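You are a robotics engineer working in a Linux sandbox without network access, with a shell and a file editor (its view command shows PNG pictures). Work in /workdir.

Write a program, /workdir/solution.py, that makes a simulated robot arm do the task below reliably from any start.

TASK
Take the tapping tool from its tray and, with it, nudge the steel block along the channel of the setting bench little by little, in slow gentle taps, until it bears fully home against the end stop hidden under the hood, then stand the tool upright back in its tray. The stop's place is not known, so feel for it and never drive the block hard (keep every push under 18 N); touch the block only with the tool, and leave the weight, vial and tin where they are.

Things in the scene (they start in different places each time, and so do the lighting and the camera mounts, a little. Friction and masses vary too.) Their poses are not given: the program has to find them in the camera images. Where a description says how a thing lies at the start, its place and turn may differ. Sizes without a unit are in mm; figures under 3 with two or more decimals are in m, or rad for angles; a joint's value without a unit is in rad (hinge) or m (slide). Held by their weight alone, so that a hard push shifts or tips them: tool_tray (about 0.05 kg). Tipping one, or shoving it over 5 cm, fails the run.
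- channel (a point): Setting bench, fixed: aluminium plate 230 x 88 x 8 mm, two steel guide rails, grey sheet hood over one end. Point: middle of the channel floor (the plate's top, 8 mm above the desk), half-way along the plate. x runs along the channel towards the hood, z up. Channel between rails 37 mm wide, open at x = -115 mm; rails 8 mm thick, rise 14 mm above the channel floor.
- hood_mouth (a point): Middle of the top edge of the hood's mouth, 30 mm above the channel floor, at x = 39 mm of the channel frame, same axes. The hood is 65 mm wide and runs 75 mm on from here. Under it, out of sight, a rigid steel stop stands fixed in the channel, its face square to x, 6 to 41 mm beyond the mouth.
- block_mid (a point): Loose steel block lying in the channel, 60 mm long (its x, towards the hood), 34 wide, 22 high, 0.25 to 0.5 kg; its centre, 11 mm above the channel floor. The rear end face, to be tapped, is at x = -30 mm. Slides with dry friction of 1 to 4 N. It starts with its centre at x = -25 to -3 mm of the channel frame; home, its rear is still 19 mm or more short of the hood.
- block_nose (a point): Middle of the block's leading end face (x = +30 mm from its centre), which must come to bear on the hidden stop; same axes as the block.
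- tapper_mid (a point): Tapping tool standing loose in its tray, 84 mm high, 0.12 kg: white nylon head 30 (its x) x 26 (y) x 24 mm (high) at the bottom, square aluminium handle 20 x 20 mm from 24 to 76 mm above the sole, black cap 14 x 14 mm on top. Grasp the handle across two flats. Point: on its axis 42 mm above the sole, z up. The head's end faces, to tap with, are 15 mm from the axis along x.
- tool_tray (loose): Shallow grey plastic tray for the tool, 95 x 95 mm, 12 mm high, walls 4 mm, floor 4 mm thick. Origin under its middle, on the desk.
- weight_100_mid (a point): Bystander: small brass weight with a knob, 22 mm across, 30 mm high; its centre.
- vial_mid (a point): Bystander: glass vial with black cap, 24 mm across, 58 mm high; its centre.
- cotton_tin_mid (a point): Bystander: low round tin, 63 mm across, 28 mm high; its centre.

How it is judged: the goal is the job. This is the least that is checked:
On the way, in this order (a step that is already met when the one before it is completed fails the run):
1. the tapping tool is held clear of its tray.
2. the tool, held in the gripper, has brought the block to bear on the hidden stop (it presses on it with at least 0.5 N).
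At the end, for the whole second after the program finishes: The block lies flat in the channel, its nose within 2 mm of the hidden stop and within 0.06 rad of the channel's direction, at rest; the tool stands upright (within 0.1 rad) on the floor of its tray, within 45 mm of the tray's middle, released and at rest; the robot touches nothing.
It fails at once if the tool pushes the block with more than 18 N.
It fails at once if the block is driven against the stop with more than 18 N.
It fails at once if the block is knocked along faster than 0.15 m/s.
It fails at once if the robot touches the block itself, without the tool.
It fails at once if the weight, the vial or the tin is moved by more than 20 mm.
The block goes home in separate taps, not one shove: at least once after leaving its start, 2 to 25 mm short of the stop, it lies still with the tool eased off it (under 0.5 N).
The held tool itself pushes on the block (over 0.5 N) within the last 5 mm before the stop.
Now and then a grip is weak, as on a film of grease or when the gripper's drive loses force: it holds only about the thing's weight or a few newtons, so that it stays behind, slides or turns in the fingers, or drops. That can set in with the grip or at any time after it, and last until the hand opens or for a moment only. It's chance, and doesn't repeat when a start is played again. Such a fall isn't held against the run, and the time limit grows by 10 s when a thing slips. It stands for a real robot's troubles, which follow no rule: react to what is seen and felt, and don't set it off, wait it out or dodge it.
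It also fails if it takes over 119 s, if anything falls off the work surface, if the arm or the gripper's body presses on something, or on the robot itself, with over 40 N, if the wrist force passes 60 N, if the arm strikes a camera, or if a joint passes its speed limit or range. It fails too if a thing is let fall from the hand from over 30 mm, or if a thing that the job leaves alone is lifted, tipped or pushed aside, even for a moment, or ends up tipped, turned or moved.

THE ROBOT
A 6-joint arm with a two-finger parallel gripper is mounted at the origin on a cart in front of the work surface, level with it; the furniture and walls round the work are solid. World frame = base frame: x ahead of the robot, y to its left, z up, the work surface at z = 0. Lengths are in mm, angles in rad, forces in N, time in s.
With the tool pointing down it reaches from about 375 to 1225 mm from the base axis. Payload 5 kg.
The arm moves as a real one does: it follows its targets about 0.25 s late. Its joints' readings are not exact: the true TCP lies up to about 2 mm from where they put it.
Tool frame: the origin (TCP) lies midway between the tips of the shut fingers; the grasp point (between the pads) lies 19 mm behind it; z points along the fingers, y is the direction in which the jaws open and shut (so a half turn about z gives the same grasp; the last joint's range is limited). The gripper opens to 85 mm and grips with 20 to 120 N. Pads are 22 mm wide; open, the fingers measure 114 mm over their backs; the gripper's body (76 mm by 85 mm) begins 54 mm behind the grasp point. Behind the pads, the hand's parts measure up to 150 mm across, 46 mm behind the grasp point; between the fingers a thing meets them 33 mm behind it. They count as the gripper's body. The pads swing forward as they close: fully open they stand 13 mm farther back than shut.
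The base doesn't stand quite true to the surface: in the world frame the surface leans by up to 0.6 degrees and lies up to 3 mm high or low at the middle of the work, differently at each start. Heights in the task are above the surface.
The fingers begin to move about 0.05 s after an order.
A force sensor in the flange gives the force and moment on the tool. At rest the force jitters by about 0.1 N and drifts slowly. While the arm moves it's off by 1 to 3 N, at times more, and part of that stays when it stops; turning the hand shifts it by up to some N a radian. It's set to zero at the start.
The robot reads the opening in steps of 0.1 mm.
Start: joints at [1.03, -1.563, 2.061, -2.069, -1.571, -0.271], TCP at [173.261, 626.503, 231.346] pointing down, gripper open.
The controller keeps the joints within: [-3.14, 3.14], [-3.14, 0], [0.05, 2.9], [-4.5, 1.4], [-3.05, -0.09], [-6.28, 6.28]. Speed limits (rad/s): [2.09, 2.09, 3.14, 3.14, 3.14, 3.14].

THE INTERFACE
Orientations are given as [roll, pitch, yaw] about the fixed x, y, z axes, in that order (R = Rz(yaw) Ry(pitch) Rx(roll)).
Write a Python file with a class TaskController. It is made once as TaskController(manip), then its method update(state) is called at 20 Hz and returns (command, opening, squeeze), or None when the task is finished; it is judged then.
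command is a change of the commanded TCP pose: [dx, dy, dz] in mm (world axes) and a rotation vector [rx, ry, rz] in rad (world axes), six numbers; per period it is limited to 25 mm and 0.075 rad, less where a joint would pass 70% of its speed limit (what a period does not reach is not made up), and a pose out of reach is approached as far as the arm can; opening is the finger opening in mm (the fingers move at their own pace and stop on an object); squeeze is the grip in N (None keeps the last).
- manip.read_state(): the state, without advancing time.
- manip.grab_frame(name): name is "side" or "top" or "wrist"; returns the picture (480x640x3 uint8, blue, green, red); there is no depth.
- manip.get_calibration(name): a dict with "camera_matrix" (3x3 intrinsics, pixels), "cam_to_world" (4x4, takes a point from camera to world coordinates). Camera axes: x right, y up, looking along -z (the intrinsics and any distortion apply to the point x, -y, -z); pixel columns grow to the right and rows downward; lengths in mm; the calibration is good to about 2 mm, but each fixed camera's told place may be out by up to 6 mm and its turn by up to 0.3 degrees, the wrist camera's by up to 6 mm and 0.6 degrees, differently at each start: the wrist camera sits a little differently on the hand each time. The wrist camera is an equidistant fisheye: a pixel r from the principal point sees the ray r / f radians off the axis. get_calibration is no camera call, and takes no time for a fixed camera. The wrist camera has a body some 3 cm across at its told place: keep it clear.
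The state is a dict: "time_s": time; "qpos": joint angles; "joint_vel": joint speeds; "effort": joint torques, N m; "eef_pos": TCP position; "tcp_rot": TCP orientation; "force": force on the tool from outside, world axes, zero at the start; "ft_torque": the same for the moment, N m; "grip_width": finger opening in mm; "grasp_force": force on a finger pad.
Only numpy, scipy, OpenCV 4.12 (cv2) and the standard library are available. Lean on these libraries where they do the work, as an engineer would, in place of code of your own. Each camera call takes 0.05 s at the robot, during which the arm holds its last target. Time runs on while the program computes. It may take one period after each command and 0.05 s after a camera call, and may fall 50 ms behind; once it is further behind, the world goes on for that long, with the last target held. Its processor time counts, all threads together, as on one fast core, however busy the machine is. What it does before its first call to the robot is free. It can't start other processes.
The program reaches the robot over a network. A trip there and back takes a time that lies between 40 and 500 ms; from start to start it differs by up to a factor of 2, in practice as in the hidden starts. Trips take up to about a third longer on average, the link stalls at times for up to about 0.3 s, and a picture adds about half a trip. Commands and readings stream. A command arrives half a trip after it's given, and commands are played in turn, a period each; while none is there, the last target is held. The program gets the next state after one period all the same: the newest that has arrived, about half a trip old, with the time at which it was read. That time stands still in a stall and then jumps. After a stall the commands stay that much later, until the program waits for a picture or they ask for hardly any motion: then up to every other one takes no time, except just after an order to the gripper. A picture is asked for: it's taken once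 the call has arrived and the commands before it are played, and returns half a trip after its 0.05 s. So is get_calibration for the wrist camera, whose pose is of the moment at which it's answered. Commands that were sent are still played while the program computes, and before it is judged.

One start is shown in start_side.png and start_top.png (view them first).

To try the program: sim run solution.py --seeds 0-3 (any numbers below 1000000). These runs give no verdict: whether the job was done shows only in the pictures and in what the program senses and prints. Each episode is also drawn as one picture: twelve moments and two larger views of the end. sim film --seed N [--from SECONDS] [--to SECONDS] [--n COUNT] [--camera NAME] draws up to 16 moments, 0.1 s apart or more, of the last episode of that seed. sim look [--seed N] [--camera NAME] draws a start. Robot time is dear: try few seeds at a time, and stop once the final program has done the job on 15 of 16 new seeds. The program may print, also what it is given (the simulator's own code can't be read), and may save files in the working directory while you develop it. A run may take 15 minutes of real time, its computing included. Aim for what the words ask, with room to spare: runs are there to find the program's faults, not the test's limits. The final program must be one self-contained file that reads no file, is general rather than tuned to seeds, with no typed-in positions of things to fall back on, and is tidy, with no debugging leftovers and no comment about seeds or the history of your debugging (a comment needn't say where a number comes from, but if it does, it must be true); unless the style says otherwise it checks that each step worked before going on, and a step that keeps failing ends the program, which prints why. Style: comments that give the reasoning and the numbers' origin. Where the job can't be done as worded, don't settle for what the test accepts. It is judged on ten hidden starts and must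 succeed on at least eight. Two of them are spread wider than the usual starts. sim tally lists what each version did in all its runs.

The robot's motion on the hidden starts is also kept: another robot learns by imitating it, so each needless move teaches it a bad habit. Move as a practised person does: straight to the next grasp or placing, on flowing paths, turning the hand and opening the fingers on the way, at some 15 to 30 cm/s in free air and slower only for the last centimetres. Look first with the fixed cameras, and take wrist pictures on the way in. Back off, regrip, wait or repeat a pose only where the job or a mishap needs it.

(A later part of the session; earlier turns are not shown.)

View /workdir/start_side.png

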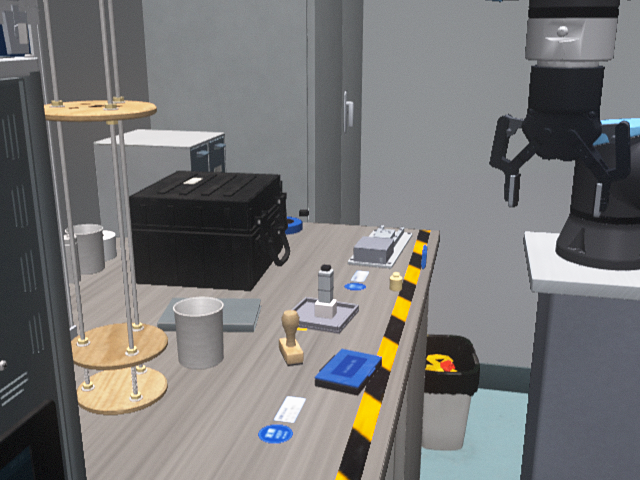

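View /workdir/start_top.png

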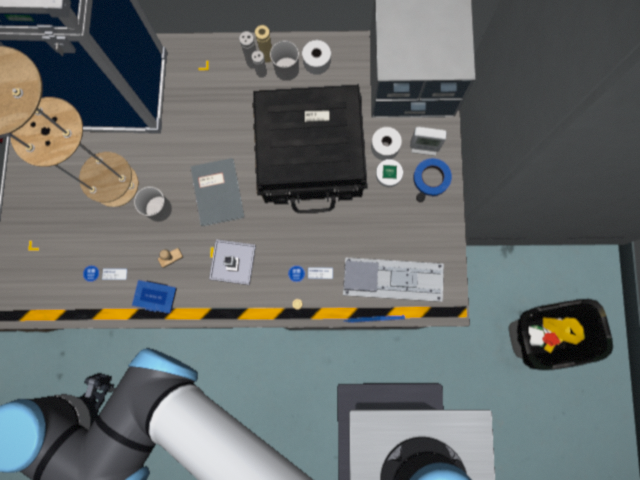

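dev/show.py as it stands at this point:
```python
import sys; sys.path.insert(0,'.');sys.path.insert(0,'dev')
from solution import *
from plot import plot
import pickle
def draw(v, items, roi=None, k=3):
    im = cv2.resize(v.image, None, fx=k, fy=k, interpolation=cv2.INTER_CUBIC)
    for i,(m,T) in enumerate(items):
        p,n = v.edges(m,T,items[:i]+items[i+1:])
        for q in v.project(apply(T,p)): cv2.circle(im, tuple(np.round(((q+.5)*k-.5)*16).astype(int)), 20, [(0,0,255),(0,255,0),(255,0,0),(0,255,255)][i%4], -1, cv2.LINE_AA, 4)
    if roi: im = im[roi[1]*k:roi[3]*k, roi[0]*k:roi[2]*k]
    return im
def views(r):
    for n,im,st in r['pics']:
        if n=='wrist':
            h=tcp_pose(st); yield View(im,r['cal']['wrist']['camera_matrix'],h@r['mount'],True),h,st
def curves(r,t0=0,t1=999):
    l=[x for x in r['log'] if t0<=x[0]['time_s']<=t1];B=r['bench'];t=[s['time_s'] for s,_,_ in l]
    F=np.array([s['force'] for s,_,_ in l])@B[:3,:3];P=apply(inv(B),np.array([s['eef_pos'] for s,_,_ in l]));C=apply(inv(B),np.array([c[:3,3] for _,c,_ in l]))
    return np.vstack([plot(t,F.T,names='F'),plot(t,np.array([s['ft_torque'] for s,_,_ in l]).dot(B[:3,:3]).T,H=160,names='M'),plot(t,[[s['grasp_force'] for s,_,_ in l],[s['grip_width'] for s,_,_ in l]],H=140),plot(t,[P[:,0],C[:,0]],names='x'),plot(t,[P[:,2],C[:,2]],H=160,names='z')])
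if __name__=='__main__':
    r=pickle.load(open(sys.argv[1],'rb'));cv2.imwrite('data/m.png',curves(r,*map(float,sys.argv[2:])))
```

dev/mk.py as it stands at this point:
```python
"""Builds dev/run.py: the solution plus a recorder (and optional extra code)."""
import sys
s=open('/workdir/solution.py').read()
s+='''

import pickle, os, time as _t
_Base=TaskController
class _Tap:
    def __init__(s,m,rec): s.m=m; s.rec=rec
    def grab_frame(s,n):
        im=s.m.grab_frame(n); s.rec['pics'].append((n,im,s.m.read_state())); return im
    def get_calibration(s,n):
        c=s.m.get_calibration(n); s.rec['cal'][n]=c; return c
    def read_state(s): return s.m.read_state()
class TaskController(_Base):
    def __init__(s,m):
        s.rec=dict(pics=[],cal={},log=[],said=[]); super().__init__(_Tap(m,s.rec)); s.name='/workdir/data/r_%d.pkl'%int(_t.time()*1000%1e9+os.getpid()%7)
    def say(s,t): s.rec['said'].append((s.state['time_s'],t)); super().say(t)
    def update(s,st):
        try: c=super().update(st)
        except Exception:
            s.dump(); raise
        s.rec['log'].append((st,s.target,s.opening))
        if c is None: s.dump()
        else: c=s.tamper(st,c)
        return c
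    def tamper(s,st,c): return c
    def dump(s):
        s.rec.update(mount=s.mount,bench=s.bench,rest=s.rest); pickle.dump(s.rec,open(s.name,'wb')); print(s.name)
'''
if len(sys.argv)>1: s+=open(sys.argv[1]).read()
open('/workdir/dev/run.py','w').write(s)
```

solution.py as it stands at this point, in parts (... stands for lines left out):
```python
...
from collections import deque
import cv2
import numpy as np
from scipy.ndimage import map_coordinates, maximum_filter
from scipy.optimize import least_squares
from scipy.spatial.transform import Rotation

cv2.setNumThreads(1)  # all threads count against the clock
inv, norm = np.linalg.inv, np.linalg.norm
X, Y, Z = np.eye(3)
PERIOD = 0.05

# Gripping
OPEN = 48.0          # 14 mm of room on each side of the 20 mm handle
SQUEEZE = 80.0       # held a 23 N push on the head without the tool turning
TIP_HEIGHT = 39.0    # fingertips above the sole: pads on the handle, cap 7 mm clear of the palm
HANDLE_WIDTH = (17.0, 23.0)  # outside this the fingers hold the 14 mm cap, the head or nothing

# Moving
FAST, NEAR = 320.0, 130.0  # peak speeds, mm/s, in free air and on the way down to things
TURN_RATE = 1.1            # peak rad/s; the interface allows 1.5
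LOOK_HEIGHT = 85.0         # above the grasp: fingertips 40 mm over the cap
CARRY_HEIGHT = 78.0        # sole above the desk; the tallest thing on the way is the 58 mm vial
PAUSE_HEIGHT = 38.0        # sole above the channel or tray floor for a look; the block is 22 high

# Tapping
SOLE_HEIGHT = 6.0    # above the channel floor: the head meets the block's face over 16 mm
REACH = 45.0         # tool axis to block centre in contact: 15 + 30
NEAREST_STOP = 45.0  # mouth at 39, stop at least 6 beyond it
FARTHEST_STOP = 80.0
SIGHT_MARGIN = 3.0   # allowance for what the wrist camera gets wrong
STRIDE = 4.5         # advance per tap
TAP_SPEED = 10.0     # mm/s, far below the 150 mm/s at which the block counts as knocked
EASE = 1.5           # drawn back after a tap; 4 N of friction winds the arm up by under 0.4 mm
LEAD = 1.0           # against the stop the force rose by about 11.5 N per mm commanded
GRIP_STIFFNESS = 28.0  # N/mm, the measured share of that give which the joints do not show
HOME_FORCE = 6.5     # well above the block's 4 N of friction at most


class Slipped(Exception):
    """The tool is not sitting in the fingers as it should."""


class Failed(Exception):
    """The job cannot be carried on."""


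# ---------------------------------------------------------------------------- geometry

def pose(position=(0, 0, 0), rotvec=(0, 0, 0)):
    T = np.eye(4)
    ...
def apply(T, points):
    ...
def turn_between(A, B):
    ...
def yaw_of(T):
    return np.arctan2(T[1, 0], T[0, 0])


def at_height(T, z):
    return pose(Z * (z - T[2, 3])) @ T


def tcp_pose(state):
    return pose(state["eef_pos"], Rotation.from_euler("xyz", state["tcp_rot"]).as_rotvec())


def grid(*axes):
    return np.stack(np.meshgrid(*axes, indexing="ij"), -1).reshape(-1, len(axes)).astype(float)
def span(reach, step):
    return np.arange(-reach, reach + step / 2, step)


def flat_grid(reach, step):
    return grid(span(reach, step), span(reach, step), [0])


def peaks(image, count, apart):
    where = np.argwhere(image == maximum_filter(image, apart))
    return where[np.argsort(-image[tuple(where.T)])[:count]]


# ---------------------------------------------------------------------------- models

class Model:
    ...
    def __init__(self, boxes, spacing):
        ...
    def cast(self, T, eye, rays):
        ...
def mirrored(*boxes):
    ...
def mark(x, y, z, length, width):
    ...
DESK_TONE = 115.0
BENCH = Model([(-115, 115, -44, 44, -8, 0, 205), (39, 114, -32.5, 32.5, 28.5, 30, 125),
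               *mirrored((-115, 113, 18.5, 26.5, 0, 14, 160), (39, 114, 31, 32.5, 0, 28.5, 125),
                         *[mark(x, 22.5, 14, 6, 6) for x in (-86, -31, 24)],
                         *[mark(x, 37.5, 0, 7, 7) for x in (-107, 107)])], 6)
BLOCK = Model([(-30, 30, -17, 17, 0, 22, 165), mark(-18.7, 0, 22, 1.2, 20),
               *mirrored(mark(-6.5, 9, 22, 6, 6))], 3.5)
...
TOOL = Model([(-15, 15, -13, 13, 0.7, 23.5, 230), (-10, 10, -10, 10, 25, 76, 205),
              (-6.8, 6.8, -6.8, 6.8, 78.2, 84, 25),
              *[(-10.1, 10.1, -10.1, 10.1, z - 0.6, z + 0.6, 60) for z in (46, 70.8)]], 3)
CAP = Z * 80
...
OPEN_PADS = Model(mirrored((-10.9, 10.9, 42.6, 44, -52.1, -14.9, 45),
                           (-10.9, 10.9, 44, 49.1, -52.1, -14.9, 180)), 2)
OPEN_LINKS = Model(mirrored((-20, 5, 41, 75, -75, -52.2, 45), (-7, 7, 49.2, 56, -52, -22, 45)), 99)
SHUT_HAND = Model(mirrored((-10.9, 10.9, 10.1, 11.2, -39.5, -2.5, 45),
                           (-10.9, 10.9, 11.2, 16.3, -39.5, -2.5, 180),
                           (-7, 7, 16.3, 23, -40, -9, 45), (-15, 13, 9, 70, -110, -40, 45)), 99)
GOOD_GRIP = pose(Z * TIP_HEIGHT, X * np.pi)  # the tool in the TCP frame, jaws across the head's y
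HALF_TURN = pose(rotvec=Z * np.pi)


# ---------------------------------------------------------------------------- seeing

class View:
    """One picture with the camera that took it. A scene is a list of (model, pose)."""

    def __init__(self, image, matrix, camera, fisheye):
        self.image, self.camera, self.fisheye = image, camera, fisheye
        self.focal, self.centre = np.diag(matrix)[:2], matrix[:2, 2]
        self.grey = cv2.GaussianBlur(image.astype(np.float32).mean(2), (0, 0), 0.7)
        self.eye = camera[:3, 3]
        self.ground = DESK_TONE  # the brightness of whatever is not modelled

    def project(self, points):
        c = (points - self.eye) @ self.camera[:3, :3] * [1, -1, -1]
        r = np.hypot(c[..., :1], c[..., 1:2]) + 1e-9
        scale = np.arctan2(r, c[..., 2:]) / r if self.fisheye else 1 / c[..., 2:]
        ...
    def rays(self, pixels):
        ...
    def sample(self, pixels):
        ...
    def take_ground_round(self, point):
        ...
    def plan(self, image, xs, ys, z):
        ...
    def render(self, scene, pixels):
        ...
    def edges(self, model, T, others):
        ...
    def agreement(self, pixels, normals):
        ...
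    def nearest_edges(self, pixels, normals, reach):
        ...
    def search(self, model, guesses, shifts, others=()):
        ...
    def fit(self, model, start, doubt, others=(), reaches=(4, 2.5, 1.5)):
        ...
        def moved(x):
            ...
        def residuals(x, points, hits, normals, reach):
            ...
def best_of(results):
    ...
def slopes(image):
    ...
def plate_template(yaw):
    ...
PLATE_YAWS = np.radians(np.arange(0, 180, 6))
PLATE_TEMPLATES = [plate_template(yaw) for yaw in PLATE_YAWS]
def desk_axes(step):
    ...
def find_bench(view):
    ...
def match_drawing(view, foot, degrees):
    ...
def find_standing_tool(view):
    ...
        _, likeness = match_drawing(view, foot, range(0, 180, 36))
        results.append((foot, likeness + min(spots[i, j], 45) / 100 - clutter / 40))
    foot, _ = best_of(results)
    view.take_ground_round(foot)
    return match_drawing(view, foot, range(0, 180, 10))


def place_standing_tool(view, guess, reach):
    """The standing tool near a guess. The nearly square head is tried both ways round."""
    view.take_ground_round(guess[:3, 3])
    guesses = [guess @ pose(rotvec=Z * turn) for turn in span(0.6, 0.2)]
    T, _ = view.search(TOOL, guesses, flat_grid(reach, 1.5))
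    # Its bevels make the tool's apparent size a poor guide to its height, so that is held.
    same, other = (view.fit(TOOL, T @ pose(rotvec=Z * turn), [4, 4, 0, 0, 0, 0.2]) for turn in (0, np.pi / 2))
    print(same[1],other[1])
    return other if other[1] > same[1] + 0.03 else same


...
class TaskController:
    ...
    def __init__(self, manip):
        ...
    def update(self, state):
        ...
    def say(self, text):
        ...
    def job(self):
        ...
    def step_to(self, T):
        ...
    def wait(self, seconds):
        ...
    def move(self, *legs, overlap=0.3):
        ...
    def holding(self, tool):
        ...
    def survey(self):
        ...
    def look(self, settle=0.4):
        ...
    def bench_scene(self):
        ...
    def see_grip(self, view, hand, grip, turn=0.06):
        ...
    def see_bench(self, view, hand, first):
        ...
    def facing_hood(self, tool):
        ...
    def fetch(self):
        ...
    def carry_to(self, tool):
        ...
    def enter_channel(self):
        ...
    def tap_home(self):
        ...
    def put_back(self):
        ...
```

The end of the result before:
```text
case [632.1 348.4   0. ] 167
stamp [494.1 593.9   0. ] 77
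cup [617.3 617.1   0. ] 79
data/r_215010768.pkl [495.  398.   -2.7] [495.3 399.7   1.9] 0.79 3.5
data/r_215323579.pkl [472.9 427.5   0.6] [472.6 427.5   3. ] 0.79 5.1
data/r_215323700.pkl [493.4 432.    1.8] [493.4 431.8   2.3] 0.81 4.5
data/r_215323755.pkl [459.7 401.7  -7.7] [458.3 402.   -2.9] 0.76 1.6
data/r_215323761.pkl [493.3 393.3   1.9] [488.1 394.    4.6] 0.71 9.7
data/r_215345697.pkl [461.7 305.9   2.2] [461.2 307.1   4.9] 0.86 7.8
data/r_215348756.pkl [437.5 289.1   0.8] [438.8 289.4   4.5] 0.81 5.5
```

```bash
cd /workdir; python3 - <<'E'
import sys; sys.path.insert(0,'dev')
from show import *
d=pickle.load(open('data/c0_0.pkl','rb'));l,p=pickle.load(open('data/e1.pkl','rb'));o=[]
for (im,cal),fish,roi in ((d['side'],False,(110,160,310,310)),(d['top'],False,(220,80,420,230))):
    v=View(im,cal['camera_matrix'],cal['cam_to_world'],fish);im=cv2.resize((255*(im/255.)**.45).astype(np.uint8),None,fx=4,fy=4,interpolation=cv2.INTER_CUBIC)
    for z,c in((0,(255,0,0)),(150,(0,255,0)),(170,(0,0,255))):
        cv2.polylines(im,[(v.project(np.array([[640,350,z],[640,120,z],[850,120,z],[850,350,z.__float__()]]))*4+1.5).astype(np.int32)],True,c)
    o.append(im[roi[1]*4:roi[3]*4,roi[0]*4:roi[2]*4])
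cv2.imwrite('data/m.png',np.hstack(o))
E
```

View /workdir/data/m.png

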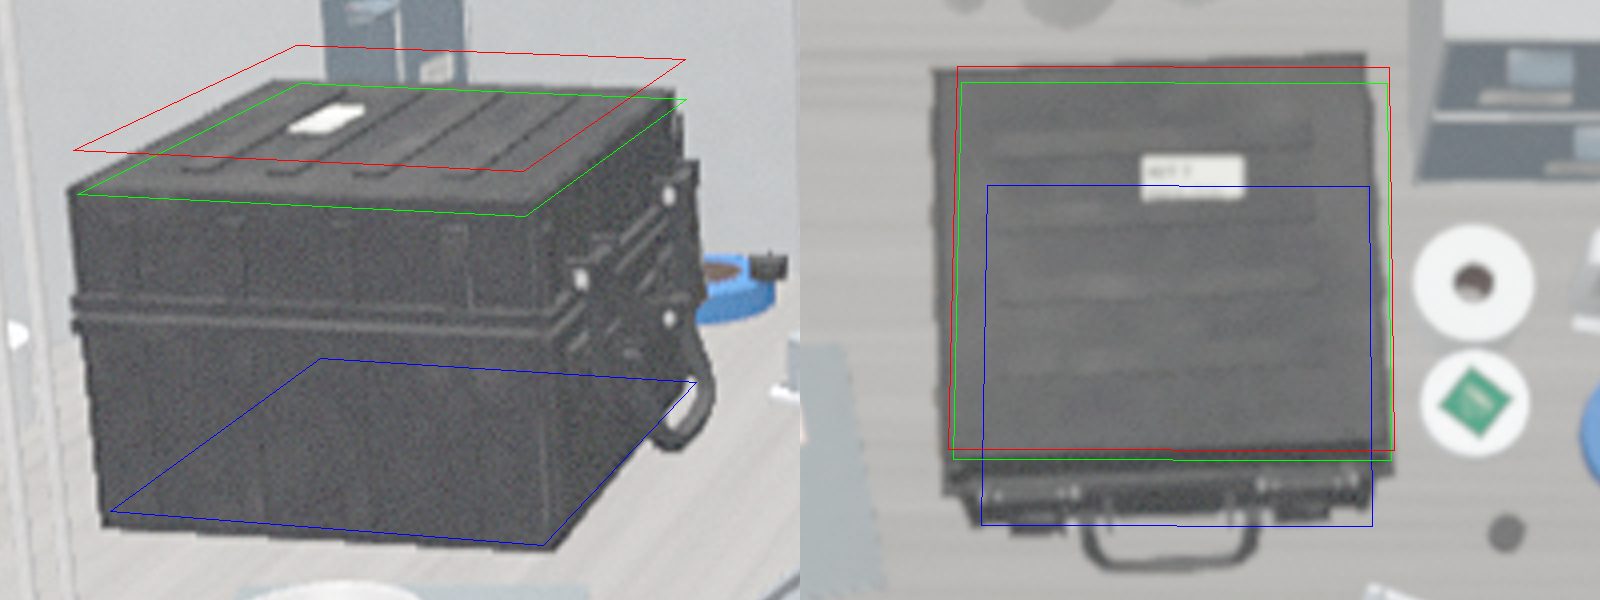

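```bash
cd /workdir; python3 - <<'E'
s=open('solution.py').read()
a=s.index('# Gripping');b=s.index('class Slipped')
s=s[:a]+'''# Gripping
OPEN = 48.0                  # 14 mm of room on each side of the 20 mm handle
SQUEEZE = 80.0               # held a 23 N push on the head without the tool turning
TIP_HEIGHT = 40.0            # fingertips above the sole: pads on the handle, cap 8 mm clear of the palm
HANDLE_WIDTH = (17.0, 23.0)  # outside this the fingers hold the 14 mm cap, the head or nothing
LEAN = 0.7                   # a lying tool is taken this far off plumb, about half the quarter turn it needs
ATTEMPTS = 8                 # passes through the job; one mishap costs up to three

# Moving
FAST, NEAR = 320.0, 130.0  # peak speeds, mm/s, in free air and on the way down to things
TURN_RATE = 1.1            # peak rad/s; the interface allows 1.5
LOOK_HEIGHT = 125.0        # fingertips above the tool's sole for a look: 40 mm over the cap
SEARCH_HEIGHT = 200.0      # from here the wrist camera covers where a dropped tool can get to
CARRY_HEIGHT = 78.0        # sole above the desk: 20 mm over the vial, the tallest thing on the way
PAUSE_HEIGHT = 38.0        # sole above the channel or tray floor for a look; the hood is 30 high

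# Tapping
SOLE_HEIGHT = 6.0          # above the channel floor: the head meets the block's face over 16 mm
REACH = 45.0               # tool axis to block centre when they touch: 15 + 30
GAP = 5.0                  # left between head and block on coming down
HOME_RANGE = (15.0, 50.0)  # block centre when home: mouth at 39, stop 6 to 41 beyond, nose at 30
SIGHT_MARGIN = 3.0         # the wrist camera places the head against the block to about 2 mm
STRIDE = 4.5               # advance per tap
TAP_SPEED = 10.0           # mm/s, far below the 150 mm/s at which the block counts as knocked
LEAD = 1.1                 # the stop pushes back with about 11 N per mm commanded, so 12 N at most
EASE = 1.7                 # drawn back after a tap: more than LEAD, so that the head comes off
GRIP_STIFFNESS = 28.0      # N/mm, the measured part of that give which the joints do not show
BLOCKED_FORCE = 6.5        # well above the block's friction of at most 4 N


'''+s[b:]
s=s.replace('''def tcp_pose(state):''','''def upright(T):
    return pose(T[:3, 3], Z * yaw_of(T))


def apart(A, B):
    """Distance seen from above."""
    return norm(A[:2, 3] - B[:2, 3])


def tcp_pose(state):''')
s=s.replace('''def peaks(image, count, apart):
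    where = np.argwhere(image == maximum_filter(image, apart))''','''def peaks(image, count, spacing):
    where = np.argwhere(image == maximum_filter(image, spacing))''')
s=s.replace('''HALF_TURN = pose(rotvec=Z * np.pi)
''','''HALF_TURN = pose(rotvec=Z * np.pi)


def support_height(scene, desk, points):
    """The height of whatever lies under each point: a thing in the scene, or else the desk."""
    eye = np.r_[points[:, :2].mean(0), 1e5]  # so far up that the rays are as good as plumb
    rays = (points - eye) / norm(points - eye, axis=1, keepdims=True)
    return np.max([np.full(len(points), desk), *[eye[2] - m.cast(T, eye, rays)[0] for m, T in scene]], 0)


def is_standing(tool):
    return tool[2, 2] > 0.9
''')
a=s.index('def place_standing_tool')
s=s[:a]+'''def place_tool(view, guess, scene, reach):
    """The loose tool near a guess, as (pose, agreement). Its nearly square head is tried both ways round."""
    view.take_ground_round(guess[:3, 3])
    shifts = grid(span(reach, 1.5), span(reach, 1.5), span(4, 4) - 2)
    if is_standing(guess):
        guesses, doubt = [guess @ pose(rotvec=Z * turn) for turn in span(0.6, 0.2)], [4, 4, 3, 0, 0, 0.2]
    else:
        middle = pose(apply(guess, Z * 42))
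        guesses = [middle @ pose(rotvec=Z * turn) @ inv(middle) @ guess for turn in span(0.12, 0.06)]
        doubt = [4, 4, 4, 0.05, 0.05, 0.05]
    T, _ = view.search(TOOL, guesses, shifts, scene)
    same, other = (view.fit(TOOL, T @ pose(rotvec=Z * turn), doubt, scene) for turn in (0, np.pi / 2))
    T, seen = other if other[1] > same[1] + 0.03 else same
    # Rounded corners make the tool look small, and so a measured 1 % farther away than it is.
    return pose(0.01 * (view.eye - T[:3, 3])) @ T, seen


def resting_poses(ray, eye, scene, desk):
    """The ways the tool could be standing or lying with its cap on a line of sight."""
    def on_ray(z):
        return eye + ray * (z - eye[2]) / ray[2]

    def under(points):
        return support_height(scene, desk, points).max()

    floors = {round(under(on_ray(desk + rise)[None])) for rise in (80, 90, 115)} | {round(desk)}
    poses = [pose(on_ray(z + 80) - CAP, Z * yaw) for z in floors for yaw in np.arange(4) * np.pi / 8]
    # Lying, it rests on the end of the handle, 10 mm under its axis, and on the head, 14 mm under.
    cap = on_ray(under(on_ray(desk + 20) + flat_grid(6, 6)) + 10)
    for yaw in np.radians(np.arange(0, 360, 12)):
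        heading = pose(cap, Z * yaw)
        head = under(apply(heading, flat_grid(10, 10) - X * 68)) + 14
        slope = np.arcsin(np.clip((head - cap[2]) / 68, -0.6, 0.6))
        poses.append(heading @ pose(rotvec=Y * (np.pi / 2 + slope)) @ pose(-CAP))
    return poses


def find_dropped_tool(view, near, scene, desk):
    """Look for the cap among the dark spots round a place, then for the rest of the tool on it."""
    fine, coarse = (cv2.GaussianBlur(view.grey, (0, 0), sigma) for sigma in (3, 9))
    spots = (coarse - fine) / (fine + 20)
    rows, columns = np.indices(spots.shape)
    spots[(rows > 310) | (np.hypot(*(np.dstack([columns, rows]) - view.project(near)).T).T > 230)] = 0
    view.take_ground_round(near)
    results = []
    for pixel in peaks(spots, 8, 21)[:, ::-1]:
        poses = resting_poses(view.rays(pixel[None])[0], view.eye, scene, desk)
        results.append(view.search(TOOL, poses, flat_grid(6, 1.5), scene))
    results.sort(key=lambda result: -result[1])
    return best_of(place_tool(view, T, scene, 4.5) for T, _ in results[:3])


def grip_shift(view, hand, a, b):
    """How far apart two grips put the head and the top of the handle in the picture, in pixels."""
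    corners = np.array([[15, 0, 24], [10, 0, 76]])
    return norm(view.project(apply(hand @ a, corners)) - view.project(apply(hand @ b, corners)), axis=1).max()


# ---------------------------------------------------------------------------- feeling

class Feeler:
    """A straight line along which the hand feels its way; x is its advance from the origin.

    The command is kept within LEAD of the farthest place known to be free. However late the
    readings come, an obstacle just beyond that place is then met with a harmless force.
    """

    def __init__(self, origin, direction, free):
        self.origin, self.direction, self.free, self.x = origin, direction, free, 0.0
        self.tare()

    def tare(self):
        """The sensor's offset wanders, so each push takes its zero from its first readings.
        The arm's lag ensures that those are from before the push."""
        self.zero, self.pushes, self.blocked = [], deque([0.0] * 3, 3), False

    def read(self, state):
        force = -state["force"] @ self.direction
        if len(self.zero) < 4:
            self.zero.append(force)
        self.pushes.append(force - np.mean(self.zero))
        self.blocked |= np.mean(self.pushes) > BLOCKED_FORCE
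        offset = state["eef_pos"] - self.origin[:3, 3]
        x = offset @ self.direction
        if norm(offset - x * self.direction) < 1.5:  # late readings may be from before the line
            self.free = max(self.free, x - max(self.pushes[-1], 0) / GRIP_STIFFNESS)

    def towards(self, goal):
        """The next period's pose."""
        step = TAP_SPEED * PERIOD
        self.x = min(np.clip(goal, self.x - step, self.x + step), self.free + LEAD)
        return pose(self.direction * self.x) @ self.origin


# ---------------------------------------------------------------------------- the job

class TaskController:
    """The job is written as generators that yield one command per period."""

    def __init__(self, manip):
        self.manip = manip
        self.steps = self.job()
        self.state = self.target = None
        self.opening = 85.0
        self.matrix = self.mount = None  # the wrist camera, and its pose in the TCP frame
        self.bench = self.block = None   # the channel's pose; the block's x in it, once seen close up
        self.tool = None                 # where the loose tool is thought to be
        self.rest = None                 # the tool's place in its tray
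        self.grip = None                 # the tool in the TCP frame, while it is held
        self.width = None                # the opening at which it is held, while that is watched
        self.first_grip = False          # still held just as it was taken from the tray
        self.home = False

    def update(self, state):
        self.state = state
        try:
            return next(self.steps, None)
        except Failed as reason:
            self.say(f"giving up: {reason}")
            return None

    def say(self, text):
        print(f"{self.state['time_s']:5.1f} s  {text}")

    def job(self):
        self.target = tcp_pose(self.state)
        self.survey()
        slipped = False
        for _ in range(ATTEMPTS):
            try:
                if slipped:
                    slipped = False
                    yield from self.recover()
                if self.grip is None:
                    yield from self.locate_tool()
                    if not is_standing(self.tool):
                        yield from self.stand_tool_up()
                        continue
                    if self.home and self.tool_in_tray():
                        self.say("done: the block is home and the tool stands in its tray")
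                        return
                    yield from self.grasp(from_above=True)
                if not self.home:
                    yield from self.enter_channel()
                    yield from self.tap_home()
                yield from self.set_down(self.rest)
            except Slipped as reason:
                self.say(f"mishap: {reason}")
                slipped = True
        raise Failed("the tool keeps slipping or falling over")

    # ------------------------------------------------------------------------ moving

    def step_to(self, T):
        if self.width is not None and abs(self.state["grip_width"] - self.width) > 2.5:
            raise Slipped("the fingers have lost the handle")
        command = np.r_[T[:3, 3] - self.target[:3, 3], turn_between(self.target, T)]
        self.target = T
        yield command, self.opening, SQUEEZE

    def wait(self, seconds):
        for _ in range(round(seconds / PERIOD)):
            yield from self.step_to(self.target)

    def move(self, *legs, overlap=0.3):
        """Move through (pose, peak speed) legs. Each starts before the last has ended, which
        rounds the corners."""
        start, previous, plan, begin, end = self.target, self.target, [], 0.0, 0.0
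        for T, speed in legs:
            shift, turn = T[:3, 3] - previous[:3, 3], turn_between(previous, T)
            # A minimum-jerk move peaks at 1.875 times its mean speed. The root term keeps
            # short moves under 1 m/s^2.
            time = max(1.875 * norm(shift) / speed, 1.875 * norm(turn) / TURN_RATE,
                       0.076 * np.sqrt(norm(shift)), PERIOD)
            begin = max(begin, end - min(overlap, time / 2))
            plan.append((begin, time, shift, turn))
            previous, end = T, max(end, begin + time)
        for now in np.arange(PERIOD, end + PERIOD, PERIOD):
            T = start.copy()
            for begin, time, shift, turn in plan:
                u = np.clip((now - begin) / time, 0, 1)
                u = u ** 3 * (10 - 15 * u + 6 * u * u)
                T[:3, 3] += u * shift
                T[:3, :3] = Rotation.from_rotvec(u * turn).as_matrix() @ T[:3, :3]
            yield from self.step_to(T)

    def push(self, feeler, goal):
        """Feel along a line until the goal is commanded or something is in the way."""
        feeler.tare()
        deadline = self.state["time_s"] + 12
        while feeler.x < goal and not feeler.blocked:
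            if self.state["time_s"] > deadline:
                raise Failed("the arm is not following its commands")
            feeler.read(self.state)
            yield from self.step_to(feeler.towards(goal))

    def holding(self, tool):
        """The hand's pose that brings the held tool to the given pose."""
        return tool @ inv(self.grip)

    def carry_to(self, tool):
        """Straight up until the fingers would be clear of a tool that stayed behind, across,
        and down to the given pose."""
        there = self.holding(tool)
        z = self.holding(at_height(tool, self.desk(tool) + CARRY_HEIGHT))[2, 3]
        yield from self.move((at_height(self.target, z), FAST), (at_height(there, z), FAST), (there, NEAR),
                             overlap=0.35)

    # ------------------------------------------------------------------------ looking

    def survey(self):
        """Find the bench and the tool from above, and the wrist camera's true mount."""
        top = self.manip.get_calibration("top")
        for _ in range(3):
            view = View(self.manip.grab_frame("top"), top["camera_matrix"], top["cam_to_world"], False)
            (self.bench, bench_seen), (self.tool, tool_seen) = find_bench(view), find_standing_tool(view)
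            if bench_seen > 0.28 and tool_seen > 0.6:
                break
        else:
            raise Failed("the top camera does not show both the bench and the tool")

        # The told mount may be 6 mm out, more than the head's room in the channel. The open
        # pads are at known places on the hand, so seeing them corrects it.
        wrist = self.manip.get_calibration("wrist")
        self.matrix, hand = wrist["camera_matrix"], self.target
        view = View(self.manip.grab_frame("wrist"), self.matrix, wrist["cam_to_world"], True)
        T, _ = view.search(OPEN_PADS, [hand], grid(span(9, 1), span(9, 1), span(5, 5)), [(OPEN_LINKS, hand)])
        T, seen = view.fit(OPEN_PADS, T, [4, 4, 4, 0.001, 0.001, 0.001], [(OPEN_LINKS, T)])
        if seen < 0.4:
            raise Failed("the wrist camera does not show the finger pads")
        self.mount = inv(T) @ view.camera

    def look(self, settle=0.4):
        """A wrist picture and the hand's pose in it. The state that comes with a picture is
        some tenths of a second younger, so the lagging arm is first let all but stop."""
        yield from self.wait(settle)
        image = self.manip.grab_frame("wrist")
        self.state = self.manip.read_state()
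        hand = tcp_pose(self.state)
        return View(image, self.matrix, hand @ self.mount, True), hand

    def scene(self):
        block = [] if self.block is None else [(BLOCK, self.bench @ pose(X * self.block))]
        return [(BENCH, self.bench), *block]

    def desk(self, place):
        """The desk's height at a place, from the nearer of the 8 mm plate and the 4 mm tray floor."""
        if self.rest is not None and apart(place, self.rest) < apart(place, self.bench):
            return self.rest[2, 3] - 4
        return self.bench[2, 3] - 8

    def tool_in_tray(self):
        """Near the spot it was taken from, and down on the floor there."""
        return apart(self.tool, self.rest) < 15 and abs(self.tool[2, 3] - self.rest[2, 3]) < 7

    def see_bench(self, view, near):
        """The channel's pose and the block's x in it, or None if they do not show."""
        bench, block_x, reach = self.bench, self.block, 10
        if block_x is None:  # the top camera may be out by 6 mm and by 0.3 degrees over 1.4 m
            guesses = [bench @ pose(rotvec=Z * turn) for turn in span(0.03, 0.03)]
            bench, _ = view.search(BENCH, guesses, flat_grid(22, 2), near)
            bench, _ = view.fit(BENCH, bench, [5, 5, 5, 0.003, 0.003, 0.03], near, (6, 4))
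            block_x, reach = -14, 25  # it starts between -25 and -3
        shifts = grid(span(reach, 0.5), span(1, 1), [0]) @ bench[:3, :3].T
        block, _ = view.search(BLOCK, [bench @ pose(X * block_x)], shifts, [(BENCH, bench), *near])
        bench, bench_seen = view.fit(BENCH, bench, [3, 3, 3, 0.003, 0.003, 0.02], [(BLOCK, block), *near], (2.5, 1.5))
        block, block_seen = view.fit(BLOCK, block, [2, 1, 0, 0, 0, 0.02], [(BENCH, bench), *near], (2.5, 1.5))
        return (bench, (inv(bench) @ block)[0, 3]) if min(bench_seen, block_seen) > 0.4 else None

    def see_bench_past_tool(self, view, hand):
        """see_bench with the tool in the hand; a second picture is taken if need be."""
        for again in (False, True):
            if again:
                view, hand = yield from self.look()
            found = self.see_bench(view, [(SHUT_HAND, hand), (TOOL, hand @ self.grip)])
            if found:
                return found
        raise Failed("the wrist camera does not show the bench and the block")

    def see_grip(self, view, hand, turn=0.06):
        """The tool in the TCP frame. Between flat pads it can only slide, or turn about y."""
        others = [(SHUT_HAND, hand), *self.scene()]
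        doubt = [3, 1, 3, 0.003, turn, 0.003]
        T, _ = view.search(TOOL, [hand @ self.grip], grid(span(5, 1), span(1, 1), span(6, 2)) @ hand[:3, :3].T, others)
        T, seen = view.fit(TOOL, T, doubt, others)
        if seen < 0.65:  # not where it was: try every way of having slid and turned
            pivot = pose(-Z * 19)
            guesses = [hand @ pivot @ pose(rotvec=Y * angle) @ inv(pivot) @ pose(Z * slide) @ GOOD_GRIP
                       for angle in span(0.48, 0.06) for slide in (0, 13, 26, 39)]
            wide, _ = view.search(TOOL, guesses, grid(span(7.5, 1.5), [0], span(7.5, 1.5)) @ hand[:3, :3].T, others)
            T, seen = best_of([(T, seen), view.fit(TOOL, wide, [3, 1, 3, 0.003, 0.06, 0.003], others)])
        if seen < 0.35:
            raise Slipped("the tool does not show between the fingers")
        return inv(hand) @ T

    def grip_moved(self, view, hand):
        """Whether the tool has shifted in the fingers; if so, the new grip is noted."""
        grip = self.see_grip(view, hand)
        moved = grip_shift(view, hand, self.grip, grip) > 2.5  # about 1.5 mm; the fit repeats to half that
        if moved:
            self.grip, self.first_grip = grip, False
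        return moved

    def check_grip(self, moved):
        if moved:
            raise Slipped("the tool has shifted in the fingers")
        if self.state["grasp_force"] < SQUEEZE / 2:
            raise Slipped("the grip has gone weak")

    # ------------------------------------------------------------------------ taking the tool

    def hand_for(self, tool):
        """The hand's pose for taking the tool where it stands, or for reaching down on it where it lies."""
        if not is_standing(tool):
            # Flat on the two upright sides, the camera over the head, where the lean lifts it.
            ahead = -tool[:3, 2]
            jaws = min(tool[:3, 0], tool[:3, 1], key=lambda axis: abs(axis[2]))
            jaws = jaws * np.sign(np.cross(ahead, jaws) @ -Z)
            T = pose(apply(tool, Z * 44))
            T[:3, :3] = np.column_stack([ahead, jaws, np.cross(ahead, jaws)])
            return T
        # The tool is alike both ways round. Take the way that needs less turning, now and
        # towards the hood, leaning to the one that keeps the camera off the crowded back of the desk.
        wish = self.bench[:3, 0] - 0.3 * X
        if apart(self.target, tool) < 40:
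            wish = wish + 2 * self.target[:3, 0]
        return (tool if tool[:3, 0] @ wish >= 0 else tool @ HALF_TURN) @ inv(GOOD_GRIP)

    def go_over(self, place, yaw, height):
        """Bring the empty hand, pointing down, over a place; it rises clear before it moves across."""
        there = pose([*place[:2], height], Z * yaw) @ pose(rotvec=X * np.pi)
        rise = [(at_height(self.target, height), FAST)] if self.target[2, 3] < height else []
        yield from self.move(*rise, (there, FAST))

    def locate_tool(self):
        """Get over the loose tool and place it with the wrist camera."""
        for _ in range(3):
            hand = self.hand_for(self.tool)
            yield from self.go_over(hand[:3, 3], yaw_of(hand), self.tool[2, 3] + LOOK_HEIGHT)
            view, _ = yield from self.look()
            tool, seen = place_tool(view, self.tool, self.scene(), 21 if self.rest is None else 9)
            if seen > 0.55:
                self.tool = tool
                return
            yield from self.search_for_tool()
        raise Failed("the tool cannot be made out from close by")

    def search_for_tool(self):
        """Look from higher up round where the tool was lost, then behind and ahead of there."""
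        lost, yaw = self.tool, yaw_of(self.target)
        for ahead in (-25, -130, 100):
            place = lost[:3, 3] + ahead * self.target[:3, 0]
            yield from self.go_over(place, yaw, SEARCH_HEIGHT)
            view, _ = yield from self.look()
            if self.block is None:  # the tool may have come down on the bench
                self.bench, self.block = self.see_bench(view, []) or (self.bench, None)
            tool, seen = find_dropped_tool(view, place + 25 * self.target[:3, 0], self.scene(), self.desk(lost))
            if seen > 0.55:
                self.tool = tool
                return
        raise Failed("the tool is nowhere to be seen")

    def shut_on_handle(self):
        """Close once the arm has arrived, or it would press the tool down; gives a picture."""
        yield from self.wait(0.3)
        self.opening = 0.0
        view, hand = yield from self.look(0.4)
        if not HANDLE_WIDTH[0] < self.state["grip_width"] < HANDLE_WIDTH[1]:
            yield from self.release()
            raise Slipped("the fingers did not close on the handle")
        self.width = self.state["grip_width"]
        return view, hand

    def release(self):
        self.grip = self.width = None
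        self.opening = OPEN
        yield from self.wait(0.15)  # the arm's own lag gives the fingers the rest of their time

    def grasp(self, from_above):
        hand = self.hand_for(self.tool)
        self.opening = OPEN
        line_up = [(pose(Z * 65) @ hand, NEAR)] if from_above else []  # fingertips still above the cap
        yield from self.move(*line_up, (hand, NEAR), overlap=0.45)
        view, hand = yield from self.shut_on_handle()
        self.grip = GOOD_GRIP
        self.grip = self.see_grip(view, hand, turn=0.002)  # standing, it cannot be tilted
        self.first_grip = self.rest is None
        if self.first_grip:
            self.rest = upright(hand @ self.grip)
        self.check_grip(False)

    def set_down(self, place):
        """Stand the held tool at a place and let go."""
        if apart(self.target @ self.grip, place) > 25:
            yield from self.carry_to(pose(Z * PAUSE_HEIGHT) @ place)
            # Had it slid down unnoticed, it would be rammed into the floor.
            self.grip_moved(*(yield from self.look(0.1)))
        # The first grip repeats the height it was taken at; any other is known to about 2 mm.
        clearance = 0.5 if self.first_grip else 2.5
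        yield from self.move((self.holding(pose(Z * clearance) @ place), NEAR / 2))
        yield from self.wait(0.3)
        self.tool = place
        yield from self.release()

    # ------------------------------------------------------------------------ tapping

    def behind_block(self, gap, height):
        return self.bench @ pose([self.block - REACH - gap, 0, height])

    def enter_channel(self):
        """Bring the head down between the rails behind the block, looking on the way."""
        if self.block is None or apart(self.target, self.behind_block(GAP, 0)) > 25:
            # Until the block has been seen, aim just behind the middle of where it may start.
            x = -14 if self.block is None else self.block
            yield from self.carry_to(self.bench @ pose([x - REACH - GAP, 0, PAUSE_HEIGHT]))
            view, hand = yield from self.look()
            moved = self.grip_moved(view, hand)
            self.bench, self.block = yield from self.see_bench_past_tool(view, hand)
            self.check_grip(moved)
            line_up = [(self.holding(self.behind_block(GAP, PAUSE_HEIGHT - 8)), NEAR)]
        else:
            line_up = []
        yield from self.move(*line_up, (self.holding(self.behind_block(GAP, SOLE_HEIGHT)), NEAR / 2), overlap=0.2)

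    def tap_home(self):
        """Tap, ease off and look, until a tap is stopped by more than friction."""
        def room():  # how much farther the block surely goes without meeting the stop
            return max(HOME_RANGE[0] - self.block, 0) - SIGHT_MARGIN

        feeler = Feeler(self.target, self.bench[:3, 0], GAP + min(room(), STRIDE))
        goal, idle = GAP, 0
        while True:
            goal += STRIDE
            yield from self.push(feeler, goal)
            # The arm finishes the tap while it is told to ease off, so keep feeling meanwhile.
            goal, dwell = feeler.x, 0 if feeler.blocked else 2
            for x in [goal] * dwell + [goal - EASE] * 9:
                feeler.read(self.state)
                yield from self.step_to(feeler.towards(x))

            view, hand = yield from self.look(0)
            moved, before = self.grip_moved(view, hand), self.block
            _, self.block = yield from self.see_bench_past_tool(view, hand)
            # Resistance counts as the stop only where the stop can be.
            self.home = feeler.blocked and not moved and self.block > HOME_RANGE[0] - SIGHT_MARGIN
            self.check_grip(moved)
            if self.home:
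                self.say(f"the block bears on the stop, {self.block + 30 - 39:.0f} mm inside the hood")
                return
            idle = idle + 1 if self.block - before < 1 else 0
            if idle == 3:
                raise Failed("the block does not move, though it is not home")
            if self.block > HOME_RANGE[1] + SIGHT_MARGIN:
                raise Failed("no stop was felt where there should be one")
            feeler.free = max(feeler.free, goal + room())

    # ------------------------------------------------------------------------ mishaps

    def recover(self):
        """Stop and see what became of the tool. If it is still held, stand it in the tray or the
        channel, whichever is nearer, and take a fresh grip."""
        if self.grip is None:
            return
        self.width, self.first_grip = None, False
        # A dropped tool flies on the way the hand was going.
        lost = upright(tcp_pose(self.state) @ self.grip)
        lost[:2, 3] += 0.3 * (self.target[:2, 3] - self.state["eef_pos"][:2])
        view, hand = yield from self.look()
        if self.state["grip_width"] < 10:
            self.say("the tool has left the hand")
            on_tray = apart(lost, self.rest) < 30
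            floor = support_height(self.scene(), self.desk(lost) + 4 * on_tray, lost[None, :3, 3])[0]
            self.tool = at_height(lost, floor)
            yield from self.release()
            return
        self.width = self.state["grip_width"]
        self.grip_moved(view, hand)
        places = [self.rest] if self.rest is not None else [upright(hand @ self.grip)]
        if self.block is not None:
            places.append(self.behind_block(GAP, 0))
        place = min(places, key=lambda T: apart(T, hand))
        yield from self.set_down(place)
        if not (self.home and place is self.rest):
            yield from self.grasp(from_above=False)

    def stand_tool_up(self):
        """Take the lying tool with a leaning hand and stand it in the tray."""
        self.say("the tool has fallen over")
        hand = self.hand_for(self.tool) @ pose(rotvec=Y * LEAN)
        # Keep the fingertips off whatever they close over. The tray's turn is not known, so
        # its 12 mm walls are taken to be anywhere near it.
        tips = apply(hand, grid(span(11, 11), np.r_[-36:-11:4, 12:37:4], [0]))
        floor = support_height(self.scene(), self.desk(hand) + 12 * (apart(hand, self.rest) < 110), tips)
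        lift = max((floor + 2.5 - tips[:, 2]).max(), 2)
        if lift > 13:  # the pads would barely reach the handle
            raise Failed("the tool lies where the fingers cannot get at it")
        self.opening = OPEN
        near = pose(Z * (lift + 5)) @ hand
        yield from self.move((pose(Z * 50) @ near, NEAR), (near, NEAR / 2))
        feeler = Feeler(near, -Z, 0)
        yield from self.wait(0.3)
        yield from self.push(feeler, 5)
        if feeler.blocked:
            yield from self.move((pose(Z * EASE) @ self.target, NEAR))
        _, hand = yield from self.shut_on_handle()
        grip = inv(hand) @ self.tool
        grip[1, 3] = 0  # the jaws have centred it

        # Standing, it has the hand leaning the other way: let that be towards the bench,
        # where everything is low. The hand passes through plumb so that it turns no odd way.
        place = pose(Z * 3.5) @ self.rest @ pose(rotvec=-Z * yaw_of(self.rest))
        lean, wish = -inv(grip)[:2, 2], (self.bench - self.rest)[:2, 3]
        there = place @ pose(rotvec=Z * (np.arctan2(*wish[::-1]) - np.arctan2(*lean[::-1]))) @ inv(grip)
        high = self.rest[2, 3] + LOOK_HEIGHT
        plumb = pose([*there[:2, 3], high], Z * yaw_of(there)) @ pose(rotvec=X * np.pi)
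        self.grip = grip
        try:
            yield from self.move((at_height(self.target, high), NEAR), (plumb, FAST),
                                 (pose(Z * 50) @ there, NEAR), (there, NEAR / 2))
            yield from self.wait(0.3)
            self.tool = upright(there @ grip) @ pose(-Z * 3.5)
        except Slipped:
            self.tool = at_height(upright(tcp_pose(self.state)), self.desk(self.target))
        yield from self.release()
'''
open('solution.py','w').write(s)
E
cat > dev/tamper.py <<'E'

# ---- dev only: injected mishaps, chosen by /workdir/dev/mode.txt
_MODE=open('/workdir/dev/mode.txt').read().split()
_Rec=TaskController
class TaskController(_Rec):
    t0=None; n=0; done=False; th=None
    def tamper(s,st,c):
        if s.done or not _MODE: return c
        kind,when,val=_MODE[0],_MODE[1],float(_MODE[2])
        if s.grip is not None and s.th is None: s.th=st['time_s']
        if s.t0 is None and s.th is not None:
            go={'t':st['time_s']-s.th>val,'block':s.block is not None and s.block>val,
                'back':s.home and apart(s.target,s.rest)<val,
                'out':s.rest is not None and apart(s.target,s.rest)>val}[when]
            if go: s.t0=st['time_s']; print('TAMPER at',round(s.t0,1))
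        if s.t0 is None: return c
        s.n+=1
        if kind=='drop':
            if s.n>8: s.done=True
            return c[0],40,c[2]
        if kind.startswith('blip'):
            if s.n>=int(kind[4:]): s.done=True
            return c[0],21,c[2]
        if kind=='weak':
            if c[1]>30: s.done=True; return c
            return c[0],c[1],20
        return c
E
cat > dev/verbose.py <<'E'

_sg=_Base.see_grip
def _sg2(s,view,hand,turn=0.06):
    g=_sg(s,view,hand,turn); print(f"   {s.state['time_s']:.1f} grip",g[:3,3].round(1),turn_between(GOOD_GRIP,g)[1].round(3),'px %.1f'%grip_shift(view,hand,g,s.grip),'block',None if s.block is None else round(s.block,1),'F',round(s.state['grasp_force'])); return g
_Base.see_grip=_sg2
_pt=place_tool
def place_tool(*a):
    T,q=_pt(*a); print('   place',T[:3,3].round(1),T[:3,2].round(2),round(yaw_of(T),2),round(q,2)); return T,q
E
cat dev/tamper.py dev/verbose.py > dev/extra.py; python3 dev/mk.py dev/extra.py; : > dev/mode.txt; sim run dev/run.py --seeds 8; echo "blip2 block 5" > dev/mode.txt; sim run dev/run.py --seeds 3;  echo "drop out 100" > dev/mode.txt; sim run dev/run.py --seeds 3
```

```text
seed 8: ran (66.27 s, 1.26 s of it while the program computed)
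  peaks (forces smoothed over 0.04 s; joint_speed as a share of its limit): {'wrist_N': 10.53, 'joint_speed': 0.45}
  printed:
       place [4.601e+02 4.369e+02 2.000e-01] [0. 0. 1.] 0.07 0.73
       8.3 grip [ 1.4 -0.4 38.4] -0.001 px 2.0 block None F 78
       12.2 grip [ 0.6 -0.1 39.1] -0.004 px 1.2 block None F 78
       15.1 grip [ 0.6 -0.1 38.9] -0.005 px 1.1 block -23.0 F 78
       16.9 grip [ 0.7 -0.1 38.8] -0.005 px 1.1 block -19.2 F 78
       18.8 grip [ 0.7 -0.1 38.8] -0.006 px 1.1 block -14.4 F 78
       20.5 grip [ 0.6 -0.1 38.9] -0.005 px 1.1 block -10.0 F 78
       22.2 grip [ 0.6 -0.1 38.8] -0.006 px 1.2 block -5.4 F 78
       24.0 grip [ 0.6 -0.1 38.8] -0.006 px 1.2 block -0.7 F 78
       25.7 grip [ 0.6 -0.1 38.8] -0.005 px 1.2 block 3.9 F 78
       27.5 grip [ 0.6 -0.1 38.8] -0.006 px 1.1 block 8.5 F 78
       31.5 grip [ 0.6 -0.1 38.9] -0.006 px 1.2 block 12.7 F 78
       35.4 grip [ 0.7 -0.2 38.9] -0.004 px 1.2 block 17.7 F 78
       39.3 grip [ 0.6 -0.2 38.9] -0.006 px 1.2 block 22.1 F 78
       43.4 grip [ 0.7 -0.2 38.9] -0.004 px 1.1 block 26.7 F 78
       47.5 grip [ 0.7 -0.2 38.9] -0.005 px 1.2 block 31.1 F 78
       51.4 grip [ 0.6 -0.2 39. ] -0.005 px 1.2 block 35.6 F 78
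       55.4 grip [ 0.6 -0.2 38.9] -0.005 px 1.2 block 40.0 F 78
       57.5 grip [ 0.7 -0.2 38.9] -0.004 px 1.2 block 44.5 F 78
     57.5 s  the block bears on the stop, 36 mm inside the hood
       61.3 grip [ 0.8 -0.1 38.9] -0.004 px 1.2 block 44.7 F 78
       place [4.599e+02 4.365e+02 4.000e-01] [0. 0. 1.] -3.08 0.74
     64.7 s  done: the block is home and the tool stands in its tray
    /workdir/data/r_215754654.pkl
seed 8 drawn, picture: /workdir/pics/film_12_8.png
1 run
seed 3: ran (36.43 s, 1.0 s of it while the program computed)
  peaks (forces smoothed over 0.04 s; joint_speed as a share of its limit): {'wrist_N': 8.25, 'joint_speed': 0.46}
  printed:
       place [459.1 401.9  -5.3] [0. 0. 1.] 0.11 0.7
       7.5 grip [ 1.  -0.6 37.9] -0.001 px 2.8 block None F 79
       11.7 grip [ 0.1 -0.5 38.6] -0.008 px 1.1 block None F 78
       14.4 grip [ 0.1 -0.5 38.6] -0.006 px 1.0 block -8.8 F 78
       16.1 grip [ 0.8 -0.5 38. ] -0.003 px 0.3 block -4.2 F 78
       17.8 grip [ 0.7 -0.5 38.4] -0.001 px 0.4 block 0.6 F 78
    TAMPER at 17.4
       19.5 grip [-0.4 -0.6 44.3] 0.011 px 5.5 block 5.3 F 79
     19.5 s  mishap: the tool has shifted in the fingers
       20.3 grip [-0.7 -0.5 44.9] 0.012 px 0.2 block 7.9 F 79
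       22.3 grip [-0.9 -0.5 41. ] 0.005 px 2.2 block 7.9 F 79
       24.5 grip [-0.2 -0.5 40.3] 0.009 px 0.6 block 7.9 F 78
       28.0 grip [-0.3 -0.5 40.4] 0.008 px 0.6 block 13.7 F 78
     28.0 s  the block bears on the stop, 9 mm inside the hood
       31.8 grip [-0.1 -0.6 40.9] 0.015 px 1.0 block 17.8 F 78
       place [458.4 400.7  -4.4] [0. 0. 1.] -2.98 0.69
     34.9 s  done: the block is home and the tool stands in its tray
    /workdir/data/r_215795752.pkl
seed 3 drawn, picture: /workdir/pics/film_13_3.png
1 run
seed 3: ran (22.31 s, 4.16 s of it while the program computed)
  peaks (forces smoothed over 0.04 s; joint_speed as a share of its limit): {'wrist_N': 5.2, 'joint_speed': 0.46}
  printed:
       place [459.1 401.9  -5.3] [0. 0. 1.] 0.11 0.7
       7.5 grip [ 1.1 -0.6 37.9] -0.001 px 2.8 block None F 78
    TAMPER at 8.8
      9.2 s  mishap: the fingers have lost the handle
     10.0 s  the tool has left the hand
       place [470.6 286.3 -15. ] [0. 0. 1.] 3.13 0.11
       place [286.4 156.1  13.1] [ 1.    0.01 -0.01] -2.45 0.16
       place [458.6 422.1   9.9] [-0.96 -0.26 -0.07] -0.61 0.15
       place [285.6 316.8   8.9] [ 0.99  0.01 -0.17] -2.94 0.17
       place [731.2   4.7  11.4] [-0.53  0.83 -0.18] -0.54 0.09
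       place [648.7 270.2  22.1] [-0.25  0.97 -0.05] -2.39 0.04
       place [684.3 369.8   1.6] [0. 0. 1.] 0.47 0.04
       place [407.8  33.3   4.6] [-0.98  0.17 -0.1 ] -0.23 0.06
       place [291.7 238.    5.1] [ 0.99  0.03 -0.11] 2.93 0.06
       place [314.3  22.7   9.9] [ 0.71  0.69 -0.13] -1.44 0.16
     19.8 s  giving up: the tool is nowhere to be seen
    /workdir/data/r_215817624.pkl
seed 3 drawn, picture: /workdir/pics/film_14_3.png
1 run
```

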